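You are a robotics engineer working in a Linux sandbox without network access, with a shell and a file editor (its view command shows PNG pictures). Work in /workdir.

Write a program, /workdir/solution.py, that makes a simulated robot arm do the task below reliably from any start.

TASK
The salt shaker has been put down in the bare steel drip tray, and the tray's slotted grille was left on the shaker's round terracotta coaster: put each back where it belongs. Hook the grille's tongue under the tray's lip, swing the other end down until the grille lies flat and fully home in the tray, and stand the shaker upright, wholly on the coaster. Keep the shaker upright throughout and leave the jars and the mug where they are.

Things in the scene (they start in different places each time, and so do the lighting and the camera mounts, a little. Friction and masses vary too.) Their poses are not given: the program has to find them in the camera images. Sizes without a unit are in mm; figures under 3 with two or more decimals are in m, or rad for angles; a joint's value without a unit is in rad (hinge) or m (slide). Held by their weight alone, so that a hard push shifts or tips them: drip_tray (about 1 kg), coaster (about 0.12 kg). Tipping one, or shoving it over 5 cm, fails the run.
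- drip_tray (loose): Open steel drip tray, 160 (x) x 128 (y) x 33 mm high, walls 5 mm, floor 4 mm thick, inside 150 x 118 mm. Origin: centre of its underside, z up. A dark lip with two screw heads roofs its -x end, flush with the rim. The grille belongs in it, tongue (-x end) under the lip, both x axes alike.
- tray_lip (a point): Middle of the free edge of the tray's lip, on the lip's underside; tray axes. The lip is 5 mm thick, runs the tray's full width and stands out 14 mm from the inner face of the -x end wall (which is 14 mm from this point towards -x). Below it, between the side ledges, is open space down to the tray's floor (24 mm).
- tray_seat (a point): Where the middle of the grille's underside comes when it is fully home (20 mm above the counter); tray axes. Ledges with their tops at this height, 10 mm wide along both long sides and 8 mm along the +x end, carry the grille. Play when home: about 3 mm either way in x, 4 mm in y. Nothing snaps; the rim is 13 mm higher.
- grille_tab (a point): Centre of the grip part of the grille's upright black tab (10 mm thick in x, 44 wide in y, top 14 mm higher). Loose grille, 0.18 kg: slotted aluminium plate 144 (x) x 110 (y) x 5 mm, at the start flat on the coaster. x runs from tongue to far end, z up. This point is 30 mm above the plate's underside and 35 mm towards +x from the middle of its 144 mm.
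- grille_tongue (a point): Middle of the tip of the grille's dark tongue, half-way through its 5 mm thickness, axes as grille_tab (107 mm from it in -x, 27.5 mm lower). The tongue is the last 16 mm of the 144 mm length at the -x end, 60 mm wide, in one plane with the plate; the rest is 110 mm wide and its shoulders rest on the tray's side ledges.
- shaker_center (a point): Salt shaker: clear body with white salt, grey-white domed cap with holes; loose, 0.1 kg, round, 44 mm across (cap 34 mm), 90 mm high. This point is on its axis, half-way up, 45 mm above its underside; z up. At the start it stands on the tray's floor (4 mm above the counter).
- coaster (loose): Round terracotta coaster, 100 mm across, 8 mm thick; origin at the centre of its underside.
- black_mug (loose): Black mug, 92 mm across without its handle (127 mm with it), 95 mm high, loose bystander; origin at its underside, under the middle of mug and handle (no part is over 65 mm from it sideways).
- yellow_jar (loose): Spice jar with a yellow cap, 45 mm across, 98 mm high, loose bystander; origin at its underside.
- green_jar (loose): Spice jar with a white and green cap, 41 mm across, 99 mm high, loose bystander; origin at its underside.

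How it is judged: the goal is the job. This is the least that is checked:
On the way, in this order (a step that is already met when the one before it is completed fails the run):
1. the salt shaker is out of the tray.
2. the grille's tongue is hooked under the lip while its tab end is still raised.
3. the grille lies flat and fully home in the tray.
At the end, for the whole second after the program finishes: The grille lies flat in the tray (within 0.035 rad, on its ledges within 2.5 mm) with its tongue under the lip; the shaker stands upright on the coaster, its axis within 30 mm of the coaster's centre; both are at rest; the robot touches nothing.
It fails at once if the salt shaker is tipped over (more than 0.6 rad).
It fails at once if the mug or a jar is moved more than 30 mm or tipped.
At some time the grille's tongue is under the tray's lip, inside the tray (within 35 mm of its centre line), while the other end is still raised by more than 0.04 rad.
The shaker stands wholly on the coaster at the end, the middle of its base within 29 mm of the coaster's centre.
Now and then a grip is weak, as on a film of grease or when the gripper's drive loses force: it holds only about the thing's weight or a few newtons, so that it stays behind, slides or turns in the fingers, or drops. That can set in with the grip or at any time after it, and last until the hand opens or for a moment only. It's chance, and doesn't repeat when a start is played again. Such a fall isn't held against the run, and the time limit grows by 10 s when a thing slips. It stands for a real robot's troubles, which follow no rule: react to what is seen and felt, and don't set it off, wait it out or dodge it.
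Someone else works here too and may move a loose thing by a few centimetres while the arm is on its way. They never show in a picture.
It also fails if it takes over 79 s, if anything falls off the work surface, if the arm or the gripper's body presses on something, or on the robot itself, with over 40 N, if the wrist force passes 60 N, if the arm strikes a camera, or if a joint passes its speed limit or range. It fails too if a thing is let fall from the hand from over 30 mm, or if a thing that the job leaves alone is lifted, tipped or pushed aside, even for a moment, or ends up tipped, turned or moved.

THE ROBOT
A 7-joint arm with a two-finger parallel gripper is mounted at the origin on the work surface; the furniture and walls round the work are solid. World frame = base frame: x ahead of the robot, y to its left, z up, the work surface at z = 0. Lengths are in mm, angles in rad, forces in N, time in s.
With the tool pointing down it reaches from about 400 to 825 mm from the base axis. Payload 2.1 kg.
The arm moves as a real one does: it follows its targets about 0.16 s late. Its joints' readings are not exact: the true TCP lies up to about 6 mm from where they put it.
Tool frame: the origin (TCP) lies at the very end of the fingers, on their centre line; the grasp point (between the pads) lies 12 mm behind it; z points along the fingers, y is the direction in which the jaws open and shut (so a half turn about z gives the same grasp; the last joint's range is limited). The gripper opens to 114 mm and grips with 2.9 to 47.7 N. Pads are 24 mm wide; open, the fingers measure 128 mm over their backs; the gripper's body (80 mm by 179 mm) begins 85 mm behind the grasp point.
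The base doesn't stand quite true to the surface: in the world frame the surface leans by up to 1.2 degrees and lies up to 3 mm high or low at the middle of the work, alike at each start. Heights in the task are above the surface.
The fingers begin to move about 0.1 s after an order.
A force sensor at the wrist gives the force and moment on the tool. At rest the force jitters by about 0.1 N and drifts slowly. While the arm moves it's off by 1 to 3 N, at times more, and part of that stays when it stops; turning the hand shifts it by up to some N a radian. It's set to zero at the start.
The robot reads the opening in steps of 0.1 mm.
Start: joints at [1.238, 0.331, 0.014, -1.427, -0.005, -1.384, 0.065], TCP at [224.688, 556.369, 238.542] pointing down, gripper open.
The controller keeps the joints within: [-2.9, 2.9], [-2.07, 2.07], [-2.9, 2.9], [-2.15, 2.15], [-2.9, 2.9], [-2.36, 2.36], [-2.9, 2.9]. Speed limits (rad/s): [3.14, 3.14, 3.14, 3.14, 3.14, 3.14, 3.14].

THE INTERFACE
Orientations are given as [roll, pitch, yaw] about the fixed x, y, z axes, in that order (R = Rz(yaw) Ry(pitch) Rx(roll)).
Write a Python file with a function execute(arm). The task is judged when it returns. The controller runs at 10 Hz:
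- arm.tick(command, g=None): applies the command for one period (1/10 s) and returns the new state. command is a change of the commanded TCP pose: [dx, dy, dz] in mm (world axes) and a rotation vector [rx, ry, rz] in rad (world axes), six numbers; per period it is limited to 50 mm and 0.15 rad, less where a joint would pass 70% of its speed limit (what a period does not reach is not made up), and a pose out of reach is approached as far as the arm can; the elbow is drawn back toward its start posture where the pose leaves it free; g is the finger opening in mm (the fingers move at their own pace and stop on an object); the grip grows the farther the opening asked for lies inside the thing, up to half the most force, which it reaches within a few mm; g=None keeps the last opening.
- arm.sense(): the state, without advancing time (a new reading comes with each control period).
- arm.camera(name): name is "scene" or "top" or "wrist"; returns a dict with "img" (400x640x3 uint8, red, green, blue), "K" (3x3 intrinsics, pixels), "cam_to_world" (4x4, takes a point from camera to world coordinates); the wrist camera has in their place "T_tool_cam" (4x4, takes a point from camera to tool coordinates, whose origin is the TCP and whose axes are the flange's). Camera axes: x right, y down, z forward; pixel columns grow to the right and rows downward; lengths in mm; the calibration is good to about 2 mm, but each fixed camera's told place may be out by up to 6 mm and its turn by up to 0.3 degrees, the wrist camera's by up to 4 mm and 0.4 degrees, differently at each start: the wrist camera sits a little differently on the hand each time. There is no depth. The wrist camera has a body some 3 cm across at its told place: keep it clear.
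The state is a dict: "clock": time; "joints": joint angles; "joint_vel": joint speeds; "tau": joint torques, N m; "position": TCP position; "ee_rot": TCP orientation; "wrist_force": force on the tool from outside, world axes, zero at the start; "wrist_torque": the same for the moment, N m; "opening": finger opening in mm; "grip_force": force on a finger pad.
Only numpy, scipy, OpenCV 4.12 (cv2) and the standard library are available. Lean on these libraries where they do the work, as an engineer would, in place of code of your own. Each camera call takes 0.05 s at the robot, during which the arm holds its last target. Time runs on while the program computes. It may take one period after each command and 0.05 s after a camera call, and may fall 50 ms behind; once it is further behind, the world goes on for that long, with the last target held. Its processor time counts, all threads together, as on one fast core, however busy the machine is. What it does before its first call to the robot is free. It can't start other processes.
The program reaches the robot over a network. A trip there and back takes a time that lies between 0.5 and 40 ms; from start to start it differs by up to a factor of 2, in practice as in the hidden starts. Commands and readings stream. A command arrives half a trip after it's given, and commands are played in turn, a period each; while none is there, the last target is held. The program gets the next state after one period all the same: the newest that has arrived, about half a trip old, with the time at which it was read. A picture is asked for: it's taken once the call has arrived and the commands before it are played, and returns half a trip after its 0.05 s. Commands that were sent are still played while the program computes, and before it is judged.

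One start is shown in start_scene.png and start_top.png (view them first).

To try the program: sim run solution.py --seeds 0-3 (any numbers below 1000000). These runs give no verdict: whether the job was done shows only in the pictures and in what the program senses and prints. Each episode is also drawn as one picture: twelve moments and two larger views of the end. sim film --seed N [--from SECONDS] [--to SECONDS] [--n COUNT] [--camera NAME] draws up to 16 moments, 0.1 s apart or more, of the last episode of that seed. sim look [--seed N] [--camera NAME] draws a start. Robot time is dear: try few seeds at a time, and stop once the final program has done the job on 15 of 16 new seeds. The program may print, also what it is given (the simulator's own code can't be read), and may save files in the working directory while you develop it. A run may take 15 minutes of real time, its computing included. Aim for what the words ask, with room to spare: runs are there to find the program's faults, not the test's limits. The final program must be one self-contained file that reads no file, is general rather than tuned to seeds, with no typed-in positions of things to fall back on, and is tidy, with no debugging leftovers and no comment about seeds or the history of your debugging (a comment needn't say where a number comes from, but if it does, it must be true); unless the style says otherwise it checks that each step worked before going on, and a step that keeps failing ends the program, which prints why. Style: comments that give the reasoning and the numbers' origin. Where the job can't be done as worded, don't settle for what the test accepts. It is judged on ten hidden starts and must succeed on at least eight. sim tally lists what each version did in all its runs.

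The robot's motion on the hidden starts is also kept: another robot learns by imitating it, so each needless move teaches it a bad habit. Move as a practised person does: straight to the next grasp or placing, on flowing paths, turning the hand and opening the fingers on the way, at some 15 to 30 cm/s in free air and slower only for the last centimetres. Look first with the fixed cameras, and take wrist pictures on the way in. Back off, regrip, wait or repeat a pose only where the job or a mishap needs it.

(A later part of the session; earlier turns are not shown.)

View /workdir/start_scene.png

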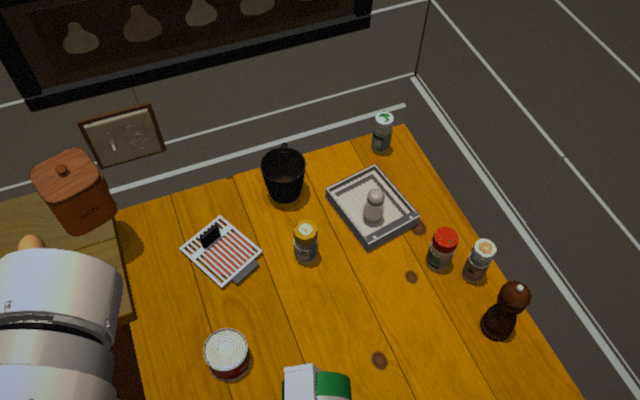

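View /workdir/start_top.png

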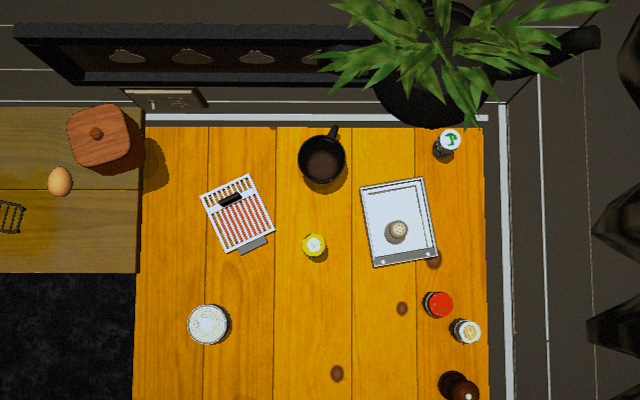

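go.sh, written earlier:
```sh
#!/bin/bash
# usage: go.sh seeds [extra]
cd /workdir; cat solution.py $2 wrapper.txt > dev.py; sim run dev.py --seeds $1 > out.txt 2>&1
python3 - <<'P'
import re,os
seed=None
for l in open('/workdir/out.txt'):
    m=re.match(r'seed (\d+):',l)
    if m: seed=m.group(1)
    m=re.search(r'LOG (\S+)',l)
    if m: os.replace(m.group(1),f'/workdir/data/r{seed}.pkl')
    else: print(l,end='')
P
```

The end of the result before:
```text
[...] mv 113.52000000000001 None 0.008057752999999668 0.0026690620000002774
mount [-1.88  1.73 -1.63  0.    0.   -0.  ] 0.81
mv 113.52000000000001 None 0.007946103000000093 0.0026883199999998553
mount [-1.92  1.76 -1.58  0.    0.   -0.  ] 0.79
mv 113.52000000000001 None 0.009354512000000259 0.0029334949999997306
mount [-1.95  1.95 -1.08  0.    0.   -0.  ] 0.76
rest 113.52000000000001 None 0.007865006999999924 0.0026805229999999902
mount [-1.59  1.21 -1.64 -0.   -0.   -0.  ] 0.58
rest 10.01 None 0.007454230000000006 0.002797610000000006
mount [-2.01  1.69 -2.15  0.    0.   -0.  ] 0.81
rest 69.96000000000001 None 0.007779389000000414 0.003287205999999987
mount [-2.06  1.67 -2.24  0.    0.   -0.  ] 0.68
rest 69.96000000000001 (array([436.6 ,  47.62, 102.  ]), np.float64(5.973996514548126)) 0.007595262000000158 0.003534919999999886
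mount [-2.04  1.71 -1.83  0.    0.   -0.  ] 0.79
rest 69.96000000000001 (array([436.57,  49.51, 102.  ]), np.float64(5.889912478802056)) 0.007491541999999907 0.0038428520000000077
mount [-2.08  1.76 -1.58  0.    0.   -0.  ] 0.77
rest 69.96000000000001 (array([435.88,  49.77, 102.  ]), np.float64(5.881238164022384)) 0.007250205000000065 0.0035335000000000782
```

```bash
cd /workdir; ./go.sh 0-1
```

```text
seed 0: ran (25.66 s)
  peaks (forces smoothed over 0.04 s; joint_speed as a share of its limit): {'wrist_N': 14.55, 'joint_speed': 0.48}
  printed:
    top [459.3  28.5   7.   -0.   -0.  -16.9] [ 435.7 -268.2    9.7   -0.    -0.    20.1] [445.   43.3  11. ]
    mount [-1.85  1.77 -2.94  0.    0.   -0.  ] 0.73
       track 2.5 T [450.5  29.4   4.    0.3   0.2 -16. ] 1.0
       holes 2.5 (array([435.9 ,  42.85,  98.  ]), np.float64(6.051504558545368))
       track 3.1 T [450.7  31.9   3.8   0.5   0.3 -15.8] 1.0
       holes 3.1 (array([436.19,  44.53,  97.76]), np.float64(5.97915145087486))
       track 4.1 T [451.5  32.8   4.5   0.4   0.2 -15.8] 0.97
       holes 4.1 (array([437.24,  44.92,  98.53]), np.float64(5.948906956327742))
       arrival [-1.06  0.32 -0.28 -0.    0.    0.  ]
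    closed 38.17 23.553988911262422
    park [ 455.6 -117.7    3.1] 64.5286018009362 66.09651806201254
       in hand (array([451.82, -72.42, 145.82]), np.float64(5.989359788917081)) [451.56 -73.35 145.82]
    touched True -2.785945127336994
       track 9.3 G [ 432.5 -262.3    4.8    0.8   -1.1   21.2] 1.0
       track 10.0 G [ 433.2 -263.     3.7    1.3   -1.3   21.2] 1.01
       track 10.6 G [ 432.9 -262.8    4.9    1.4   -1.1   21.1] 1.0
       arrival [-0.06 -0.15 -0.05  0.01  0.    0.  ]
    closed 9.9 23.773987591266632
       held [   0.1   34.8   16.5 -179.8    0.1  -90.1] 0.8
       held [   0.    34.8   16.2 -179.5    0.4  -90. ] 0.6
       track 13.3 T [451.5  32.8   4.5   0.4   0.2 -15.8] 0.0
       held [  0.2  34.7  16.6 179.7   0.  -90. ] 0.2
       track 14.0 T [452.2  29.9   4.5   0.4   0.2 -15.8] 0.92
    touched True [ 1.1  0.2 18.5  0.  -0.1 -0.1]
       coaster [ 426.87 -266.86    4.74]
       holes 18.7 (array([ 456.23, -117.57,   89.77]), np.float64(6.037730552057461))
       coaster [ 426.87 -266.86    4.74]
       holes 19.4 (array([ 456.15, -117.62,   89.77]), np.float64(6.030691717632705))
       coaster [ 426.87 -264.86    4.74]
       holes 20.3 (array([ 456.22, -117.52,   89.77]), np.float64(6.102109243691507))
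       arrival [-0.04 -0.32 -1.23  0.   -0.    0.  ]
    closed 38.5 23.599436559525202
       in hand (array([ 445.07, -194.52,  115.43]), np.float64(5.8242048498456995)) [ 441.   -193.85  115.43]
       coaster [ 426.87 -268.86    4.74]
    touched True 4.446360489299124
seed 1: ran (23.96 s, 0.05 s of it while the program computed)
  peaks (forces smoothed over 0.04 s; joint_speed as a share of its limit): {'wrist_N': 21.26, 'joint_speed': 0.48}
  printed:
    top [ 396.5 -285.5    6.4    0.    -0.    15.4] [438.8  59.8  12.    0.   -0.   -9.8] [ 405.3 -287.2   10.4]
    mount [-1.1  -2.06 -1.31  0.    0.   -0.  ] 0.84
       track 3.9 T [ 399.3 -286.7    2.1    0.    -0.1   16.2] 0.79
       holes 3.9 (array([ 409.9 , -290.97,   96.1 ]), np.float64(5.801132960825552))
       track 4.5 T [ 401.  -287.8    1.8    0.    -0.2   16.2] 0.82
       holes 4.5 (array([ 410.39, -292.89,   95.84]), np.float64(5.821708036126954))
       track 5.5 T [ 401.8 -288.3    2.5    0.1   -0.2   16.2] 0.81
       holes 5.5 (array([ 411.82, -294.15,   96.5 ]), np.float64(5.724652077725946))
       arrival [-2.01 -0.32 -0.45  0.   -0.    0.  ]
    closed 37.18000000000001 23.376523541937786
    park [444.3 -78.3   3.3] 65.12180641409051 54.12778410218301
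       in hand (array([ 439.53, -125.6 ,  143.97]), np.float64(5.705370555641159)) [ 439.71 -124.04  143.97]
    touched True 2.066372624164032
       track 11.1 G [438.9  56.   13.9   0.7  -0.   -8.8] 1.0
       track 11.7 G [439.3  56.1  12.    1.    0.   -9. ] 1.01
       track 12.5 G [439.8  56.1  13.    1.2   0.4  -8.9] 1.0
       arrival [ 0.3   0.7  -0.33  0.01  0.    0.01]
    closed 9.9 23.831287622451782
       held [ -0.1  34.8  17.1 180.    0.2 -90.1] 0.83
       held [ -0.3  34.9  18.2 179.8  -0.5 -90.2] 0.45
       track 15.4 T [ 403.5 -287.1    2.5    0.1   -0.2   16.4] 0.8
       held [  -0.3   34.8   17.3 -179.9   -1.3  -90.2] 0.27
       track 16.1 T [ 403.4 -287.8    2.5    0.1   -0.2   16.4] 0.96
    touched True [ 1.  -3.3 25.4 -0.3 -0.8  0.2]
       coaster None
       holes 20.4 None
       coaster [445.69  52.08  12.87]
       holes 21.1 (array([509.07, -56.18,  96.2 ]), np.float64(5.231203476246582))
       coaster None
       holes 22.6 None
    Stopped: the shaker is not between the fingers
seed 0 drawn, picture: /workdir/pics/film_19_0.png
seed 1 drawn, picture: /workdir/pics/film_19_1.png
2 run
```

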